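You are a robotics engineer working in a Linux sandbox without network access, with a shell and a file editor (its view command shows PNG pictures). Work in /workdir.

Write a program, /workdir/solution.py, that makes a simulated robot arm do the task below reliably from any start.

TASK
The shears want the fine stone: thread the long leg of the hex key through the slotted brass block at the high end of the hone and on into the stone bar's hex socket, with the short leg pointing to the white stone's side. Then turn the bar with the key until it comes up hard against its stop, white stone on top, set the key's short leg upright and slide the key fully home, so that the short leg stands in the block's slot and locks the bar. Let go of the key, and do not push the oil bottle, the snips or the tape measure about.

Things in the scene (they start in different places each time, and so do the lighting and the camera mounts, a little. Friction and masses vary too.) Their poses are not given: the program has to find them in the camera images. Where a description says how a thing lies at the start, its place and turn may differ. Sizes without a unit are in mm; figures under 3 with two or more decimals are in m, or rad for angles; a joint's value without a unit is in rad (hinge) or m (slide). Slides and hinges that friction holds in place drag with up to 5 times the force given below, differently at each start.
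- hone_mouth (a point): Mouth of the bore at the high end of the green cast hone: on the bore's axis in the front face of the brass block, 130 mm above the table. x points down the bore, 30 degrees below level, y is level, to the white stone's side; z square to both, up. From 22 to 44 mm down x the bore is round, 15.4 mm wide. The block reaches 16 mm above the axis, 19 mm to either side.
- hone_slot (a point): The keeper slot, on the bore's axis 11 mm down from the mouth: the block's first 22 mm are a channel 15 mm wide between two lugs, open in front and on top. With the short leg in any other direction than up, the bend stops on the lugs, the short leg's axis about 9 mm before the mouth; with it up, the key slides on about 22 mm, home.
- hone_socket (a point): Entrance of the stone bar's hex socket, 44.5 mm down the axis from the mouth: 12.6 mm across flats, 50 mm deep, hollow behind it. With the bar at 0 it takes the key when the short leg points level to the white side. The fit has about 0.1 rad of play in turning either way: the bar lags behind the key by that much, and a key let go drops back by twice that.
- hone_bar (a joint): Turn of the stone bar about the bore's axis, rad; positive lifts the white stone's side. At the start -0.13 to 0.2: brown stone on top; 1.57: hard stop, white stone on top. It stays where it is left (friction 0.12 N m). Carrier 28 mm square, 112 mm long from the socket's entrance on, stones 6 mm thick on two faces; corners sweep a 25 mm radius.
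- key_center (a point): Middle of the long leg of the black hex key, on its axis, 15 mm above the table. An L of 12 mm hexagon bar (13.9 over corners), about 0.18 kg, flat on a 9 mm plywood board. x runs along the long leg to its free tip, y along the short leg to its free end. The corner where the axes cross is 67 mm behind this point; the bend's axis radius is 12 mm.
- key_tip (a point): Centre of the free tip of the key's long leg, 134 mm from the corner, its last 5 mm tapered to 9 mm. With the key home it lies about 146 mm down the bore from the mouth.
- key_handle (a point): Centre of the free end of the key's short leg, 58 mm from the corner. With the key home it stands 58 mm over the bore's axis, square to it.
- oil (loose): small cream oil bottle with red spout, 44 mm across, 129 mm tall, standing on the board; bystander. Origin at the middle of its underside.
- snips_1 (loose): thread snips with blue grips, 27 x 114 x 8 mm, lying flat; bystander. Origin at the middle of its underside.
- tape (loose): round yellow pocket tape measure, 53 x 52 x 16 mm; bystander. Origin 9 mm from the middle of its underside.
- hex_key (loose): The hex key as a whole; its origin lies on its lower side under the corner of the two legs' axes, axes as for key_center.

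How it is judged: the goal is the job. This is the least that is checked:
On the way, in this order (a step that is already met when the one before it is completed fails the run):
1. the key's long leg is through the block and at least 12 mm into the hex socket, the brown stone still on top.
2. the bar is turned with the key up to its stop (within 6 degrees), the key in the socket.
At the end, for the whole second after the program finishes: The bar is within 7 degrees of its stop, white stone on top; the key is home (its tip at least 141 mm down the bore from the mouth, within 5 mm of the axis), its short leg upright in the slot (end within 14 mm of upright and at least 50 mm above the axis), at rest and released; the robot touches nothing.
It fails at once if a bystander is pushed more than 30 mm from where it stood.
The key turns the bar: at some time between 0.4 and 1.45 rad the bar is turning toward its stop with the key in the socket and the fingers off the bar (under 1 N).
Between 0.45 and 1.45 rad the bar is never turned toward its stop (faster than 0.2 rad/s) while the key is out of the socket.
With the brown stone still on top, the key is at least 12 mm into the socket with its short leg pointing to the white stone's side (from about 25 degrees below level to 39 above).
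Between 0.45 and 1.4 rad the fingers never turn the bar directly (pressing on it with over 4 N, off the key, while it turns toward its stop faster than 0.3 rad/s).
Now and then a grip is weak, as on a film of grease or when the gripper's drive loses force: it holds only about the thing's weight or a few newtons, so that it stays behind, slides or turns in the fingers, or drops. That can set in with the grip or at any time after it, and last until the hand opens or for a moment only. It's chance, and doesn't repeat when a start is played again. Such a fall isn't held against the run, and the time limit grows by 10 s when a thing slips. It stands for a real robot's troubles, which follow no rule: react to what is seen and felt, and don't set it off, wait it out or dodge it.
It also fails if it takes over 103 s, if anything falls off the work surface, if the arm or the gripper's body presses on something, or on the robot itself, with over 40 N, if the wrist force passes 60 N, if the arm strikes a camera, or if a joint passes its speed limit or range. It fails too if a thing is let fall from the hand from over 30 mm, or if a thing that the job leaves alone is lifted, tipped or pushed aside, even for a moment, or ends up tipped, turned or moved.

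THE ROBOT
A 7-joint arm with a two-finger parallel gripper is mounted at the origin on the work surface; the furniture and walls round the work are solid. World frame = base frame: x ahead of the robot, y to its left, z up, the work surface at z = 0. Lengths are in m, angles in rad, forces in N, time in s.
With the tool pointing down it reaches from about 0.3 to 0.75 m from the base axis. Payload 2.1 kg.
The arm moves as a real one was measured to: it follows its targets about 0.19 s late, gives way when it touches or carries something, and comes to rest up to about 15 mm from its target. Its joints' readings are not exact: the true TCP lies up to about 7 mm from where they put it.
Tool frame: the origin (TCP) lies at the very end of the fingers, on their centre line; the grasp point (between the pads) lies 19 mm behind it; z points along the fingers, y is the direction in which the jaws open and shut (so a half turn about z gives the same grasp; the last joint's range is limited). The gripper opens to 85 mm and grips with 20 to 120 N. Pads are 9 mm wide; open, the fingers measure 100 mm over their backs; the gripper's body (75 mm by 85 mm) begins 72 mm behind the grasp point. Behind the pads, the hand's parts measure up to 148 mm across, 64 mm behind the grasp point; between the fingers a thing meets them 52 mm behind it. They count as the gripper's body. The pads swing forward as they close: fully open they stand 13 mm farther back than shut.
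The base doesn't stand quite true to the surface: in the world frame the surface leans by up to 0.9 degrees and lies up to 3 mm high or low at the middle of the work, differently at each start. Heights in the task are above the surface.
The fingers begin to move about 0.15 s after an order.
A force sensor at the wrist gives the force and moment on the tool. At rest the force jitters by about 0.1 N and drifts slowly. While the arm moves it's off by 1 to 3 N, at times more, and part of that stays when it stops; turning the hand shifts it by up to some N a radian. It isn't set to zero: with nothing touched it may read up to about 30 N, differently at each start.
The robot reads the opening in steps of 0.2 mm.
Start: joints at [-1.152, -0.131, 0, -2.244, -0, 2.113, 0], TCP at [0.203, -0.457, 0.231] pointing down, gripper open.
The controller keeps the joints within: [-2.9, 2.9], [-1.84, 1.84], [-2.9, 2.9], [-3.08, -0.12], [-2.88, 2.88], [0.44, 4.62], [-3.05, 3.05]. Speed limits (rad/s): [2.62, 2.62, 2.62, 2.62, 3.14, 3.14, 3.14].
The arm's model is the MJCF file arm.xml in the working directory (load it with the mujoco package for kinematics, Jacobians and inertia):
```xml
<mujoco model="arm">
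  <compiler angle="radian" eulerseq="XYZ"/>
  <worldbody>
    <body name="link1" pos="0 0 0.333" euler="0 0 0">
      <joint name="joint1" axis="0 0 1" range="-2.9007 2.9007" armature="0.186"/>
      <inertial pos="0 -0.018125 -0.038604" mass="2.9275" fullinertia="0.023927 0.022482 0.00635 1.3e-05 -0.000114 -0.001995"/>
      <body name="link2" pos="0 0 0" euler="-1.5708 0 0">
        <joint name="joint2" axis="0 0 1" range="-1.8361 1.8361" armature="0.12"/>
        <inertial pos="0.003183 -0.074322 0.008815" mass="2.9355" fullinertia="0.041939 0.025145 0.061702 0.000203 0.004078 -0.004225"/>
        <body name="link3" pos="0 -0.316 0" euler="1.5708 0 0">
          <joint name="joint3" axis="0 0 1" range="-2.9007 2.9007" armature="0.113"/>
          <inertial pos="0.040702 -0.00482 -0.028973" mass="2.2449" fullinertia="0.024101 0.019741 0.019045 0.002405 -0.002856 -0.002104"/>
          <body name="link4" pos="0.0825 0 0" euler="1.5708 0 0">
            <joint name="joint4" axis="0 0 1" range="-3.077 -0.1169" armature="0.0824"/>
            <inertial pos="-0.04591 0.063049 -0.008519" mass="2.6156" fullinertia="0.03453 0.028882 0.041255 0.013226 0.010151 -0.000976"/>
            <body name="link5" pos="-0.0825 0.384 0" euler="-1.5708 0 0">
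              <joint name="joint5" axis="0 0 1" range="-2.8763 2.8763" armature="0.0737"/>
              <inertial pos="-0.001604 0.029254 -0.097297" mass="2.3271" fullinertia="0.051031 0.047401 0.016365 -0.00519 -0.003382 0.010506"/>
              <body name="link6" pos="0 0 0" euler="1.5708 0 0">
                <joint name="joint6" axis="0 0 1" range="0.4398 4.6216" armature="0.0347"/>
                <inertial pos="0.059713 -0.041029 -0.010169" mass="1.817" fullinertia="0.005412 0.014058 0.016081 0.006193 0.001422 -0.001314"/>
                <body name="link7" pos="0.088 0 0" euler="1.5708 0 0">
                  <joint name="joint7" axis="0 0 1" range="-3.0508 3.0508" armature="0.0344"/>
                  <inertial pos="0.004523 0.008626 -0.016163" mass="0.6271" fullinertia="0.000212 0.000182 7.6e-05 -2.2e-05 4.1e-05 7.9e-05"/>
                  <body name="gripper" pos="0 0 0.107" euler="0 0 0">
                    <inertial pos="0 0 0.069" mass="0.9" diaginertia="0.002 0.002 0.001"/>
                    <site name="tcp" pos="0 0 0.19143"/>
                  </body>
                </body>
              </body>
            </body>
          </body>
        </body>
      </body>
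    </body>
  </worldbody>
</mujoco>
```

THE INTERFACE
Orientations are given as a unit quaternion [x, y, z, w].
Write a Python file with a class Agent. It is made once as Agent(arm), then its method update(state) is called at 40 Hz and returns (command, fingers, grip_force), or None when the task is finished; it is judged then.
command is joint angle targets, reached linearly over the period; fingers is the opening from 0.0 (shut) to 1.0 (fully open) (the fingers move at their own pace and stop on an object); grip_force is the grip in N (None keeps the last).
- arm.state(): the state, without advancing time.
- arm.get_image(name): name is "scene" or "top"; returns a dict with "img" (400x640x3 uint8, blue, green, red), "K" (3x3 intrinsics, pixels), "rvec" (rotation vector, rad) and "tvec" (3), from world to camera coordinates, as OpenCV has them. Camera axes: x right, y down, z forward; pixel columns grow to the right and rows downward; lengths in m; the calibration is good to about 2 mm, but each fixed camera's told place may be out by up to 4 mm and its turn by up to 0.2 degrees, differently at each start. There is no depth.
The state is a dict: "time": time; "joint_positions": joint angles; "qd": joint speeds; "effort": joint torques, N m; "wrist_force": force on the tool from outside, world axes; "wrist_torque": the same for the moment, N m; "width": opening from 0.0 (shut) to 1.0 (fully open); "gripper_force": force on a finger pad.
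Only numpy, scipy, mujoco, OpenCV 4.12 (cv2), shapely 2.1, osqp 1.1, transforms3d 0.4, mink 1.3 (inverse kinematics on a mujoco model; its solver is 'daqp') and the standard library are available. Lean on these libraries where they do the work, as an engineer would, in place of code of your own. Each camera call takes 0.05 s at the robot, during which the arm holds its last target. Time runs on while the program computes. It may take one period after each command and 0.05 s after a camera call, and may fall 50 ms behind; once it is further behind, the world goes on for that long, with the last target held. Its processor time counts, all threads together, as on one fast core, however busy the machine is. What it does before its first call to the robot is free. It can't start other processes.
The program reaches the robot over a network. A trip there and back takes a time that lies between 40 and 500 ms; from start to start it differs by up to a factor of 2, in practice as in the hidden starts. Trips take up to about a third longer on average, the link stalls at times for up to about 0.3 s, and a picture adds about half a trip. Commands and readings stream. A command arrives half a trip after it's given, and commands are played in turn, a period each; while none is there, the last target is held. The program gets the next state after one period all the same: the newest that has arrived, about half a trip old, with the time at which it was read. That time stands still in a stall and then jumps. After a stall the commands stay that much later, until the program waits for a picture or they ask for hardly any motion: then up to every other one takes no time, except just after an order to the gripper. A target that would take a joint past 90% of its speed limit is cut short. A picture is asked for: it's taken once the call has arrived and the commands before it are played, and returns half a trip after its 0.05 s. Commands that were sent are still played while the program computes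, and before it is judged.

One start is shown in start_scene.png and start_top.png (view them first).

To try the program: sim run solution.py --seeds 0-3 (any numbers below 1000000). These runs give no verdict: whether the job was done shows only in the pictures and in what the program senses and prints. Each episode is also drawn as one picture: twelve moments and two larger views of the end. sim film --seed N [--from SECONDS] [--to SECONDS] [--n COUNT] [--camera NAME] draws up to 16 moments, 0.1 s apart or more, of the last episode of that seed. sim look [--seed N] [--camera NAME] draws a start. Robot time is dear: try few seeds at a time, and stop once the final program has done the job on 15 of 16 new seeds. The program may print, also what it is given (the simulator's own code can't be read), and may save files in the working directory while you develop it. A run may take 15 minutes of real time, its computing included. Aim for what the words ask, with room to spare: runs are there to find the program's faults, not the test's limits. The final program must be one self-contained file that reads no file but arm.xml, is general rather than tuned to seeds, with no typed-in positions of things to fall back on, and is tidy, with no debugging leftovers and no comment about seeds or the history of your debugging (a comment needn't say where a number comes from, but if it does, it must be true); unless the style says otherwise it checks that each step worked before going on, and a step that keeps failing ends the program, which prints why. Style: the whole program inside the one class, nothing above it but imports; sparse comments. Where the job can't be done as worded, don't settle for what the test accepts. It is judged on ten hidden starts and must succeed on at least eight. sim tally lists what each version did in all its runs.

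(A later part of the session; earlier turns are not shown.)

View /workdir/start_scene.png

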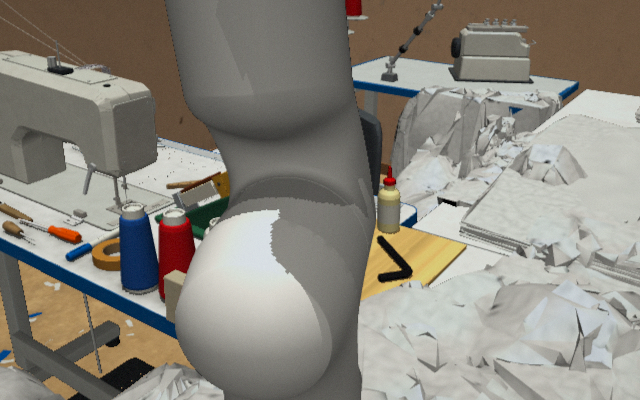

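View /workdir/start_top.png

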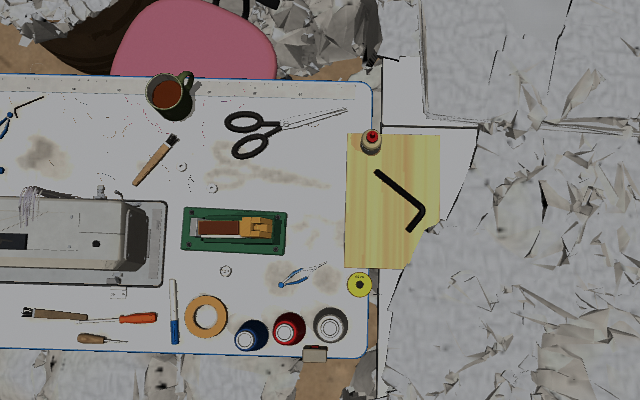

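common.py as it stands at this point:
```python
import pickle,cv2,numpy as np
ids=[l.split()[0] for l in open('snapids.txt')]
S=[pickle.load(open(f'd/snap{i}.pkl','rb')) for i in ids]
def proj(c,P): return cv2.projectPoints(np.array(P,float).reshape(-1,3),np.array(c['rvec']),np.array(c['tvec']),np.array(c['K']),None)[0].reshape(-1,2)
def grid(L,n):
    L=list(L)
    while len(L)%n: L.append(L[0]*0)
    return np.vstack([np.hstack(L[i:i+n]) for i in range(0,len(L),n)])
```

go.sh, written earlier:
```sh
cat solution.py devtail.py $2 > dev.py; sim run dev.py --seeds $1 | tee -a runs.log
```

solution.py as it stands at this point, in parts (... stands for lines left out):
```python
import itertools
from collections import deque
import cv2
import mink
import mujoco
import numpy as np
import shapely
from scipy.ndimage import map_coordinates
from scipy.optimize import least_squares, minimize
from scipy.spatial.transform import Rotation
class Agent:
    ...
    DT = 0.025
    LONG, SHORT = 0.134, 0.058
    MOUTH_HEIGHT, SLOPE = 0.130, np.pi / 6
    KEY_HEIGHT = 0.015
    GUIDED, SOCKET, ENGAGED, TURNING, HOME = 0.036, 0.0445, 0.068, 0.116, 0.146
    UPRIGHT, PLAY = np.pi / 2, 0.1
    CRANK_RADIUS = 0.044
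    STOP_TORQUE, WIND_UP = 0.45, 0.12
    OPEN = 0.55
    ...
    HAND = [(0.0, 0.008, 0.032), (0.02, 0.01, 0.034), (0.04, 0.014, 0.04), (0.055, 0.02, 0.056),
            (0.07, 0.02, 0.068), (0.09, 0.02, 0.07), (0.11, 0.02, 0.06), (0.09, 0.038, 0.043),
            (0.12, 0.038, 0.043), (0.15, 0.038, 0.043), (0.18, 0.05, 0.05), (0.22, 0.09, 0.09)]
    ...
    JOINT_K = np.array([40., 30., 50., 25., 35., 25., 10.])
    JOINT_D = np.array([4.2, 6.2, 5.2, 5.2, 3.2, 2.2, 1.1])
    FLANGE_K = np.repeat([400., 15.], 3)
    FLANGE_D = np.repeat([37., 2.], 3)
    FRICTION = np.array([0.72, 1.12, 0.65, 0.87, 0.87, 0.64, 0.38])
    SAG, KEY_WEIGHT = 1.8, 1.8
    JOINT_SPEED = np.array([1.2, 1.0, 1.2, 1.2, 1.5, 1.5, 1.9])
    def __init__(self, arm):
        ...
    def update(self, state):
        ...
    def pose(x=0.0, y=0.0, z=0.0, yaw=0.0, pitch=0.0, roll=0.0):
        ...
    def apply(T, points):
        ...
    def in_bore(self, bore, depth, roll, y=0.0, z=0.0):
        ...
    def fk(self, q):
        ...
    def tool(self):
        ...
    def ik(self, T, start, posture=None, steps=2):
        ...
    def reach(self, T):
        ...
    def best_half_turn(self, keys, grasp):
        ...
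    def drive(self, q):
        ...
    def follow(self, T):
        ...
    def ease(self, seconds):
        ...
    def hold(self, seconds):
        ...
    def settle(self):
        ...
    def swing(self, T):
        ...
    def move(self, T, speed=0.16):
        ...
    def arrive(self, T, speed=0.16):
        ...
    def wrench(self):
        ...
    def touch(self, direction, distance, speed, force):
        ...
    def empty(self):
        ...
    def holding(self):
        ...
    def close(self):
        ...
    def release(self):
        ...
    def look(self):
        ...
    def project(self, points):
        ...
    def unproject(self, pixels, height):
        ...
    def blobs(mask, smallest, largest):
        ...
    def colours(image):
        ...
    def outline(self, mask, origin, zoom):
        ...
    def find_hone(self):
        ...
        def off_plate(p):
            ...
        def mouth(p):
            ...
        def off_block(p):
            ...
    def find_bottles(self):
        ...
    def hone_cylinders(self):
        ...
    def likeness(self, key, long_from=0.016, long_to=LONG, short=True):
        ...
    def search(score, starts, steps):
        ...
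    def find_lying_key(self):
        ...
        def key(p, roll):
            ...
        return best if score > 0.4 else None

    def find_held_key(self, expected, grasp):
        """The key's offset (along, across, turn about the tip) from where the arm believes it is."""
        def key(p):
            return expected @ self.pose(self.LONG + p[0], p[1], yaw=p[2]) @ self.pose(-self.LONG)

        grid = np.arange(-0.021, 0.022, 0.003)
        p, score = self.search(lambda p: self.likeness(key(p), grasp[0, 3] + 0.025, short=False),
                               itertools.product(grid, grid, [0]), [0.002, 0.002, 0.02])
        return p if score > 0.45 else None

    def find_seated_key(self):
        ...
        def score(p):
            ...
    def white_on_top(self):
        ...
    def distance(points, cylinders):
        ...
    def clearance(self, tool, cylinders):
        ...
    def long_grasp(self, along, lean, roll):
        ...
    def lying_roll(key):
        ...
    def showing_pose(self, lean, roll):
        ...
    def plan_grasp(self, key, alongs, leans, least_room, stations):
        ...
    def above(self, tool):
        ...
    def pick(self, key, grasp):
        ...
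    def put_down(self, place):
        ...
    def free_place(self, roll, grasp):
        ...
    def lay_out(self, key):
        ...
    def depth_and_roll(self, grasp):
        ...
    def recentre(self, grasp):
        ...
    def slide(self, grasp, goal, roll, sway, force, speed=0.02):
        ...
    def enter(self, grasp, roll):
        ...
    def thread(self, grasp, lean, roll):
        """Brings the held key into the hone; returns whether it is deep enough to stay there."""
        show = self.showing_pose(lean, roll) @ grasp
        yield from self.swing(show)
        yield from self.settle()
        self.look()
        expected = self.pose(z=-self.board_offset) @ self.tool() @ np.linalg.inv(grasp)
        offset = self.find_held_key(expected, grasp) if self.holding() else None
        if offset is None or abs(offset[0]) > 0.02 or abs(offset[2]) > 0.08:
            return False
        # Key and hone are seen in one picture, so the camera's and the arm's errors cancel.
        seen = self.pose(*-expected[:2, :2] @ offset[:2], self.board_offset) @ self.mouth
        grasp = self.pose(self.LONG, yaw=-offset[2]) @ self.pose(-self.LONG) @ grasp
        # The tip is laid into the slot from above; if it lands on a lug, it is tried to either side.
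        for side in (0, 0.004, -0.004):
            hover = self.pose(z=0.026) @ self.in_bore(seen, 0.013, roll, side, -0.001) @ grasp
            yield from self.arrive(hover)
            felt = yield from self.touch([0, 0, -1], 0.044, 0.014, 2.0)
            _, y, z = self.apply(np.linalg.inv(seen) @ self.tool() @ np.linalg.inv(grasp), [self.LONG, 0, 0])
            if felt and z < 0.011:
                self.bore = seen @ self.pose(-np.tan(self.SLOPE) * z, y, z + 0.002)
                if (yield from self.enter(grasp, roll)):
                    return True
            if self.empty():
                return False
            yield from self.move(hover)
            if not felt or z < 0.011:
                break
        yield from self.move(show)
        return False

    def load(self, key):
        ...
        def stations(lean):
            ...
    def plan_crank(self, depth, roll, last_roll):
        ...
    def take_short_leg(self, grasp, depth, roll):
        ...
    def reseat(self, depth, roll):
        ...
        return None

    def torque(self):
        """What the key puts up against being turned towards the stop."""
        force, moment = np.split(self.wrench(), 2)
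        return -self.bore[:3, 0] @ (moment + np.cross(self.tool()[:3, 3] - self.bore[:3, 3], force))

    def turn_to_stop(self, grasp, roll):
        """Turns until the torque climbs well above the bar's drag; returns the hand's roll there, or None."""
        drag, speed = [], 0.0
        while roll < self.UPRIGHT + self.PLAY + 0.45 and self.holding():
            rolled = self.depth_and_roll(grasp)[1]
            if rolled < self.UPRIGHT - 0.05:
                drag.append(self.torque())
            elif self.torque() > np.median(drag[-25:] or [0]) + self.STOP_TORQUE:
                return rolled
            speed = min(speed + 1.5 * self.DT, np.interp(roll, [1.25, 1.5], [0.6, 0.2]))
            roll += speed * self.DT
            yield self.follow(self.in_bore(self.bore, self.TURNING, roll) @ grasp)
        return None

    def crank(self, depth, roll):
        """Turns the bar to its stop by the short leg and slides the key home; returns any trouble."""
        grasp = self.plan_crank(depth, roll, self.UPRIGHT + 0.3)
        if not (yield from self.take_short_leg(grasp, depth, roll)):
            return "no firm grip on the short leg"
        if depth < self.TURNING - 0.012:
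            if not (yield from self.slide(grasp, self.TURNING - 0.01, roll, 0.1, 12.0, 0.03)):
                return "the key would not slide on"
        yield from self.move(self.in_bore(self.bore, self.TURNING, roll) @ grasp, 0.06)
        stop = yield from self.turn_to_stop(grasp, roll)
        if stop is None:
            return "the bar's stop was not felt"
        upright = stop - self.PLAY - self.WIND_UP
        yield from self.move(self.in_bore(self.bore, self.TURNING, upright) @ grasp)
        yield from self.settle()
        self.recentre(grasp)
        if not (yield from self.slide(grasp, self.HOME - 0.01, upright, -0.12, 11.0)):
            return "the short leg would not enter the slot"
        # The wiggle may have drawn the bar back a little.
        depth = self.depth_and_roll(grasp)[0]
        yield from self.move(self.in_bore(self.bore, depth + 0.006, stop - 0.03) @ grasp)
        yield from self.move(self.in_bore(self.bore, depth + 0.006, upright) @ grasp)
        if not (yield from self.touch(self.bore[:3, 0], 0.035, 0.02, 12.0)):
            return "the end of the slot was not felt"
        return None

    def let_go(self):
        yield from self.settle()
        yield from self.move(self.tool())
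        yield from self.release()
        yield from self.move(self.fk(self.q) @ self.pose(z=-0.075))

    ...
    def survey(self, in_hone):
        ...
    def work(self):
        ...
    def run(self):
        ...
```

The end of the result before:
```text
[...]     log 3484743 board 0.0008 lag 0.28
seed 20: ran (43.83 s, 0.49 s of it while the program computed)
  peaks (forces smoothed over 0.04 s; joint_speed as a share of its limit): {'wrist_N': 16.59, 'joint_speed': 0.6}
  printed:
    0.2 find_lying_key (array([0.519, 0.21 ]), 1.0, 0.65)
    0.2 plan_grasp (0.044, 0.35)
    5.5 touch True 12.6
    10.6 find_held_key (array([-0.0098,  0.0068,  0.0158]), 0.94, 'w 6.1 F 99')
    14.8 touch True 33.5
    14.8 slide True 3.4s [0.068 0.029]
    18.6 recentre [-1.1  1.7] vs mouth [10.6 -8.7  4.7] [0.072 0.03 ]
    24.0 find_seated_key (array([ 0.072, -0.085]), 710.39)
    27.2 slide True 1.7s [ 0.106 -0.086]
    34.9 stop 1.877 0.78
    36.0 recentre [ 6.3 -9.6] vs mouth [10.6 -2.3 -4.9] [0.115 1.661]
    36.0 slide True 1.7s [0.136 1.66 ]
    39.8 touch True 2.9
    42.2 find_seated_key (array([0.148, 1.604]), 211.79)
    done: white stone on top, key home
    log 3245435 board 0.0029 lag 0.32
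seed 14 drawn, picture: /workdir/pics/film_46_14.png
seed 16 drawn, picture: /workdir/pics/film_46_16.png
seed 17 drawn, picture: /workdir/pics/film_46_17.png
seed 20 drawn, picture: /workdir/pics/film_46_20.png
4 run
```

```bash
cd /workdir; python an.py 9 4 57 >/dev/null; cat > ends.py <<'E'
import sys
from common import *
o=[]
for i in sys.argv[1:]:
    L,V,E=pickle.load(open(f'd/run{ids[int(i)] if len(i)<4 else i}.pkl','rb'))
    a,b=V[0][0]['img'],V[-1][0]['img']
    o.append(cv2.resize(np.hstack([a[95:320,170:440],b[95:320,170:440]]),None,fx=1.6,fy=1.6))
cv2.imwrite('m2.png',grid(o,2))
E
python ends.py 8 9 10 11 14 16 17 20 5 3
```

View /workdir/m.png

View /workdir/m2.png

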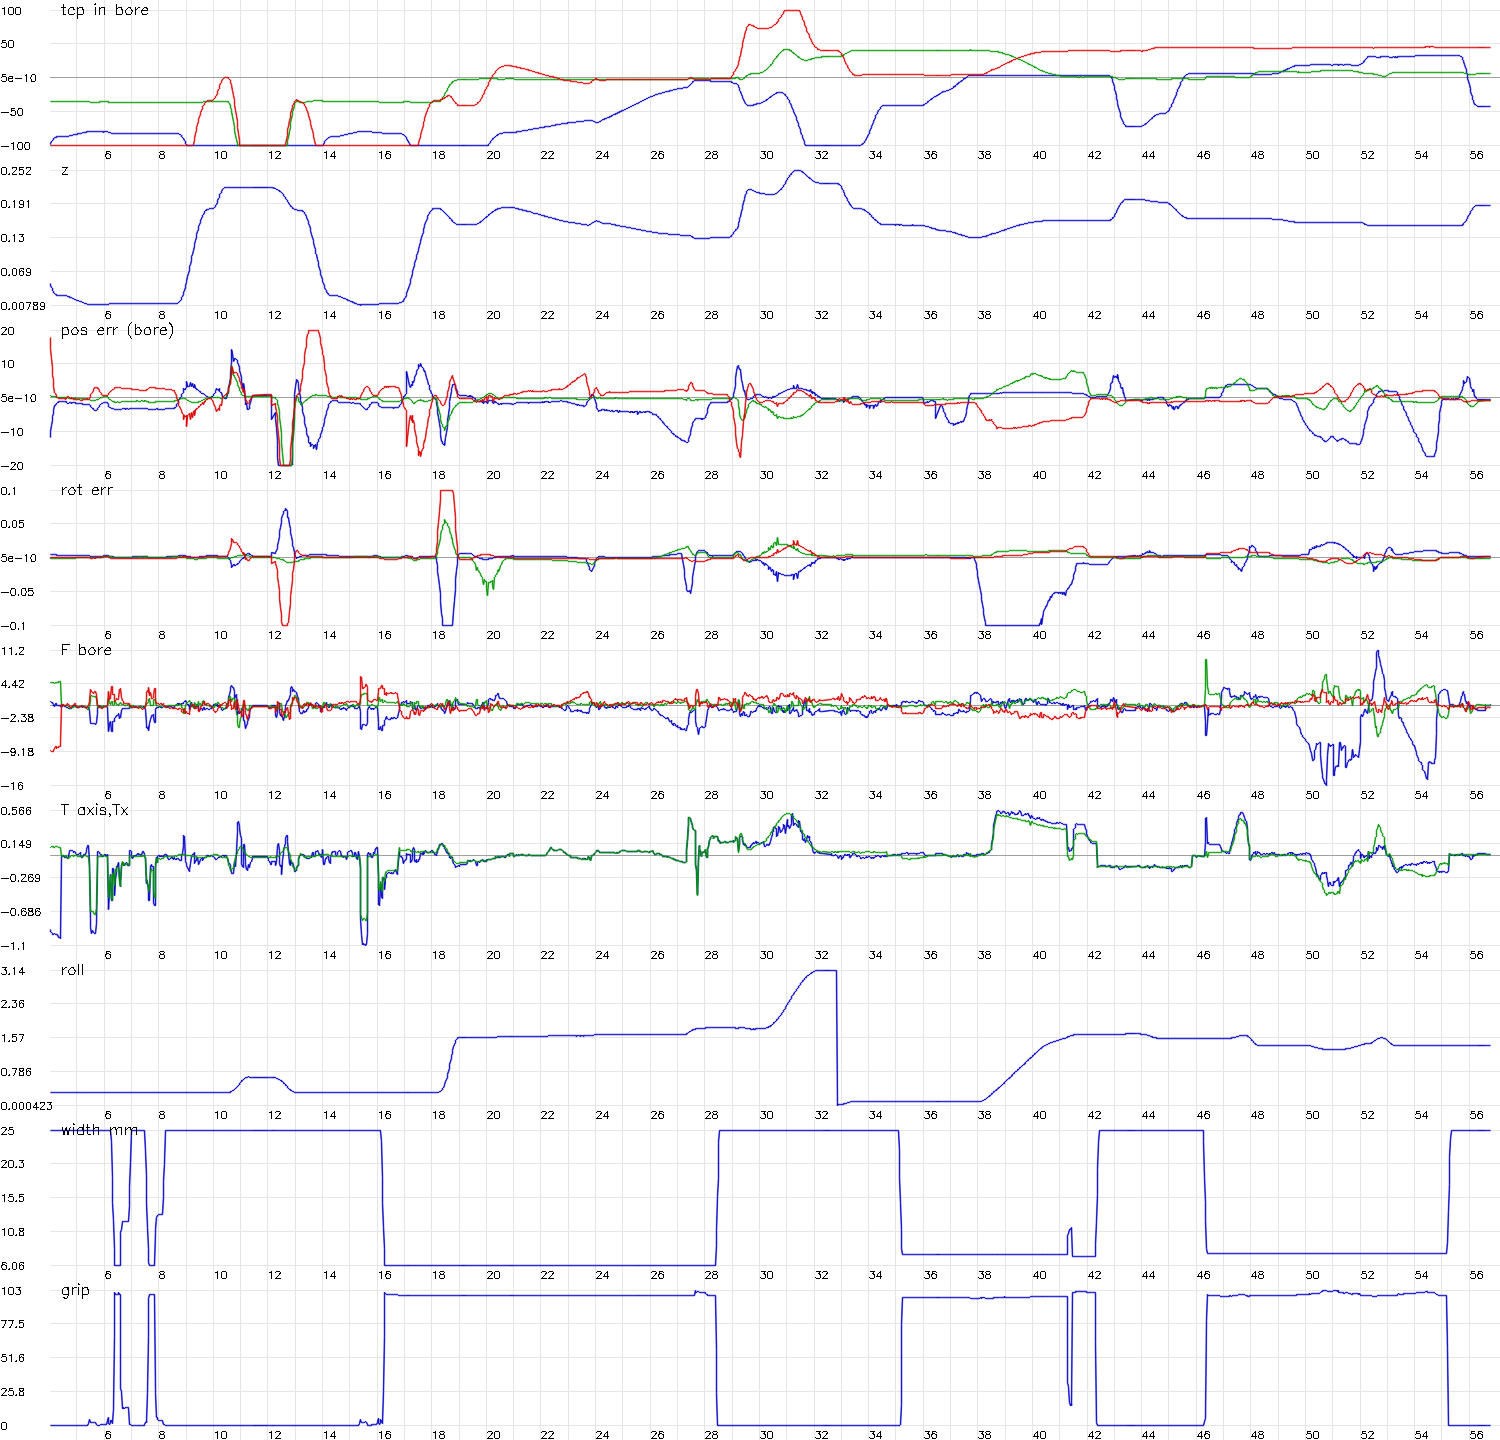

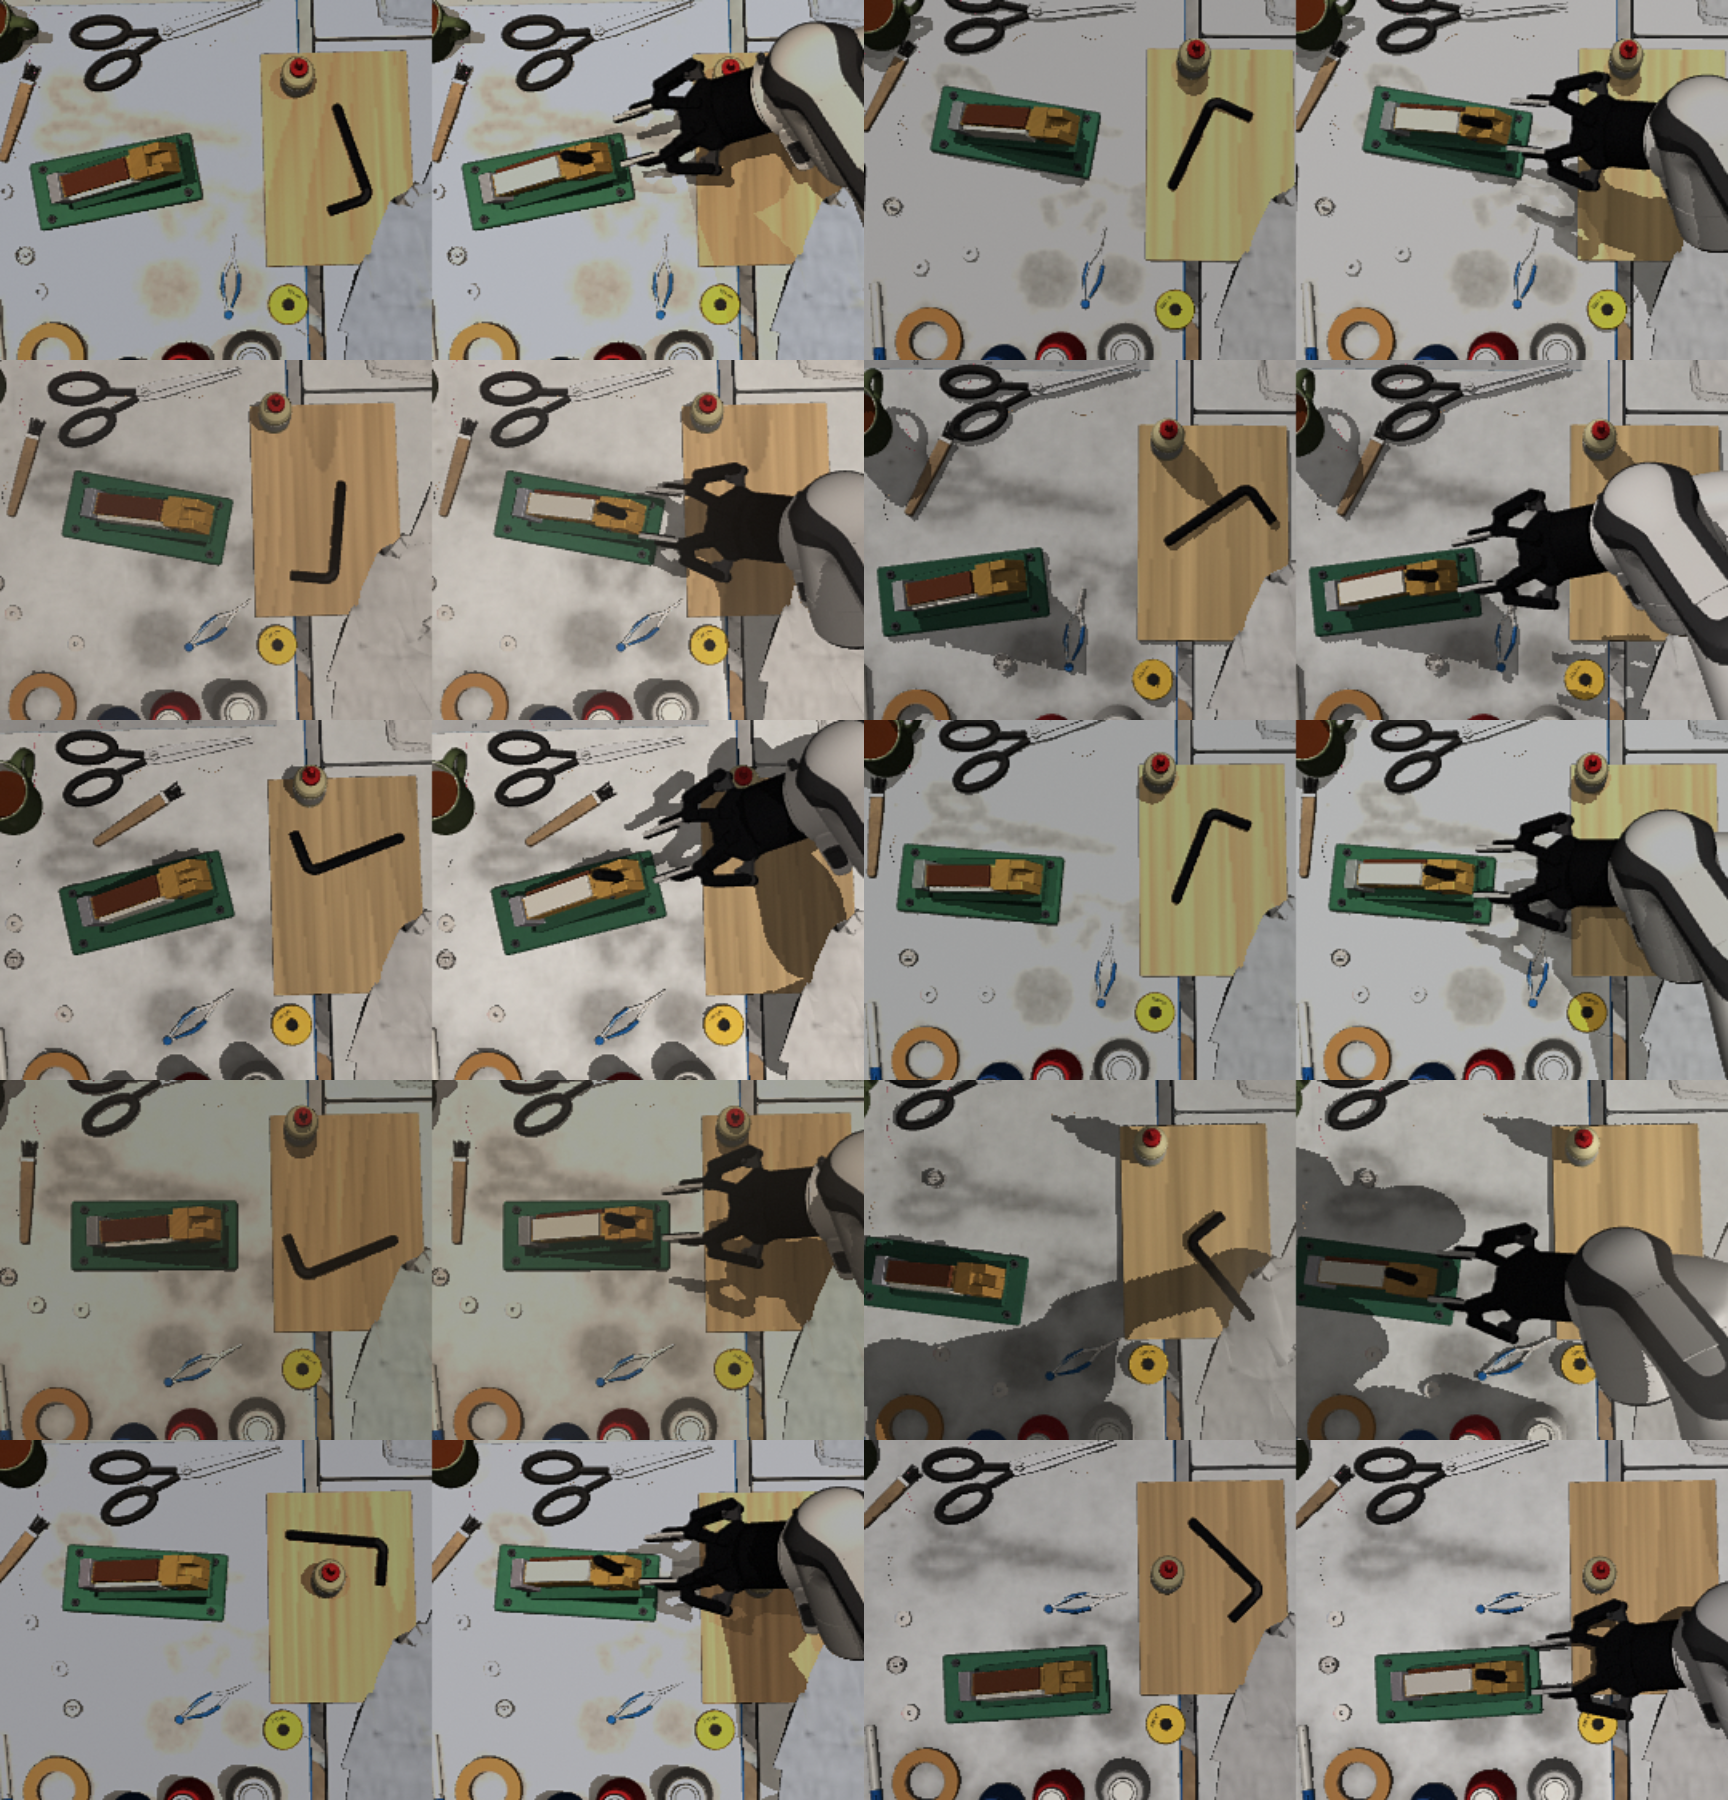

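```bash
cd /workdir; python - <<'E'
s=open('solution.py').read()
a=s.index('    def turn_to_stop');b=s.index('    def let_go')
s=s[:a]+'''    def turn_to_stop(self, grasp, depth, roll, drag):
        """Turns until the torque climbs well above the drag, which is sampled on the way up.

        Returns the hand's roll at which the short leg stands upright, or None.
        """
        speed = 0.0
        while roll < self.UPRIGHT + self.PLAY + 0.45 and self.holding():
            rolled = self.depth_and_roll(grasp)[1]
            if rolled < self.UPRIGHT - 0.08 and depth == self.TURNING:
                drag.append(self.torque())
            elif drag and self.torque() > np.median(drag) + self.STOP_TORQUE:
                return rolled - self.WIND_UP - self.PLAY
            speed = min(speed + 1.5 * self.DT, np.interp(roll, [1.25, 1.5], [0.6, 0.2]))
            roll += speed * self.DT
            yield self.follow(self.in_bore(self.bore, depth, roll) @ grasp)
        return None

    def crank(self, depth, roll):
        """Turns the bar to its stop by the short leg and slides the key home; returns any trouble."""
        # The drag can only be told from the stop after a run-up.
        start, drag = min(roll, 0.8), deque(maxlen=25)
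        grasp = self.plan_crank(depth, start, self.UPRIGHT + 0.3)
        if not (yield from self.take_short_leg(grasp, depth, roll)):
            return "no firm grip on the short leg"
        if depth < self.TURNING - 0.012:
            if not (yield from self.slide(grasp, self.TURNING - 0.01, roll, 0.1, 12.0, 0.03)):
                return "the key would not slide on"
        yield from self.move(self.in_bore(self.bore, self.TURNING, roll) @ grasp, 0.06)
        if start < roll:
            yield from self.settle()
            yield from self.move(self.in_bore(self.bore, self.TURNING, start) @ grasp)
            yield from self.settle()
        upright = yield from self.turn_to_stop(grasp, self.TURNING, start, drag)
        if upright is None:
            return "the grip gave way or the bar's stop was not felt"
        yield from self.move(self.in_bore(self.bore, self.TURNING, upright) @ grasp)
        yield from self.settle()
        self.recentre(grasp)
        if not (yield from self.slide(grasp, self.HOME - 0.01, upright, -0.12, 11.0)):
            return "the short leg would not enter the slot"
        if not (yield from self.touch(self.bore[:3, 0], 0.035, 0.02, 12.0)):
            return "the end of the slot was not felt"
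        # A wiggle at the slot may have drawn the bar back, so it is pressed to its stop once more.
        depth, roll = self.depth_and_roll(grasp)
        yield from self.move(self.in_bore(self.bore, depth + 0.005, roll) @ grasp)
        upright = yield from self.turn_to_stop(grasp, depth + 0.005, roll, drag)
        if upright is None:
            return "the bar's stop was not felt with the key home"
        yield from self.move(self.in_bore(self.bore, depth + 0.005, upright) @ grasp)
        return None

'''+s[b:]
s=s.replace("abs(offset[0]) > 0.02 ","abs(offset[0]) > 0.026 ").replace("np.arange(-0.021, 0.022, 0.003)","np.arange(-0.024, 0.025, 0.003)")
open('solution.py','w').write(s)
E
cat > bar.py <<'E'
# bar angle from the two long edges of the white stone in the last picture
import sys,glob
from common import *
from solution import *
def bar(f):
    L,V,E=pickle.load(open(f,'rb'))
    class A:
        def state(_): return {'time':0}
        def get_image(_,n): return v
    a=Agent(A());v=V[0][0];a.look();a.mouth=a.find_hone();v=V[-1][0];a.look()
    ys=np.arange(-.03,.03,.0002);pr=np.mean([map_coordinates(a.image[...,0],a.project(a.apply(a.mouth,np.c_[ys*0+x,ys,ys*0+.02])).T[::-1],order=1) for x in np.arange(.065,.11,.002)],0)
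    top=np.median(pr[abs(ys)<.005]);lo=np.percentile(pr,15);w=ys[pr>lo+.6*(top-lo)]
    return 'white y %.1f..%.1f  far-edge angle %.3f'%(w[0]*1e3,w[-1]*1e3,0),a.find_seated_key().round(3),a.mouth[0,3].round(2),round(L[-1]['st']['time'])
for i in sys.argv[1:]: print(i,*bar(f'd/run{ids[int(i)] if len(i)<4 else i}.pkl'))
E
sed -i "s/  far-edge angle %.3f'%(w\[0\]\*1e3,w\[-1\]\*1e3,0)/'%(w[0]*1e3,w[-1]*1e3)/" bar.py; python bar.py 1 2 3 4 5 7 8 9 10 11 14 16 17 20
cat > f2.py <<'E'

B2=Agent
class Agent(B2):
    def holding(s):
        if not hasattr(s,'once') and s.L and 'turn_to_stop' in s.L[-1]['n'] and len([l for l in s.L if 'turn_to_stop' in l['n']])>125:
            s.once=1; return False
        return super().holding()
E
sh go.sh 9 f2.py; python bar.py 9
```

```text
1 white y -12.8..13.4 [0.147 1.64 ] 0.48 52
2 white y -12.6..13.6 [0.147 1.651] 0.52 43
3 white y -13.0..13.0 [0.146 1.608] 0.41 47
4 white y -12.2..13.6 [0.147 1.615] 0.5 43
5 white y -30.0..13.4 [0.147 1.654] 0.55 43
7 white y -12.8..13.2 [0.145 1.557] 0.47 94
8 white y -30.0..13.8 [0.147 1.619] 0.52 43
9 white y -30.0..16.4 [0.146 1.47 ] 0.56 57
10 white y -12.6..13.4 [0.147 1.565] 0.51 47
11 white y -12.6..13.4 [0.147 1.57 ] 0.46 39
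14 white y -30.0..13.8 [0.148 1.629] 0.53 44
16 white y -12.0..13.8 [0.146 1.539] 0.51 43
17 white y -12.4..13.8 [0.146 1.562] 0.52 44
20 white y -13.0..13.4 [0.148 1.604] 0.46 42
seed 9: ran (58.58 s, 0.66 s of it while the program computed)
  peaks (forces smoothed over 0.04 s; joint_speed as a share of its limit): {'wrist_N': 15.81, 'joint_speed': 0.62}
  printed:
    0.1 find_lying_key (array([0.612, 0.217]), 1.0, 0.87)
    0.1 plan_grasp (0.055, 0.17)
    5.5 touch True 16.1
    10.6 find_held_key (array([0.0054, 0.0008, 0.0015]), 0.92, 'w 6.1 F 99')
    14.6 touch True 26.7
    14.6 slide True 4.1s [0.069 0.056]
    19.0 recentre [-0.3  0.9] vs mouth [-3.7 -1.7 -1. ] [0.076 0.137]
    23.8 find_seated_key (array([0.074, 0.08 ]), 627.81)
    26.9 slide False 0.6s [0.075 0.08 ]
    29.7 find_seated_key (array([0.084, 0.086]), 525.41)
    the key would not slide on
    32.8 slide True 1.3s [0.106 0.085]
    37.6 stop None 0.37
    39.9 find_seated_key (array([0.118, 1.546]), 256.45)
    the grip gave way or the bar's stop was not felt
    48.8 stop 1.65 1.06
    49.7 recentre [ 3.5 -1.7] vs mouth [-3.7  1.8 -2.7] [0.118 1.652]
    49.7 slide True 1.4s [0.136 1.653]
    52.5 touch True 8.4
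    54.1 stop 1.6 1.05
    56.9 find_seated_key (array([0.147, 1.587]), 229.15)
    done: white stone on top, key home
    log 3468704 board -0.0006 lag 0.25
seed 9 drawn, picture: /workdir/pics/film_47_9.png
1 run
9 white y -30.0..13.8 [0.147 1.587] 0.56 57
```

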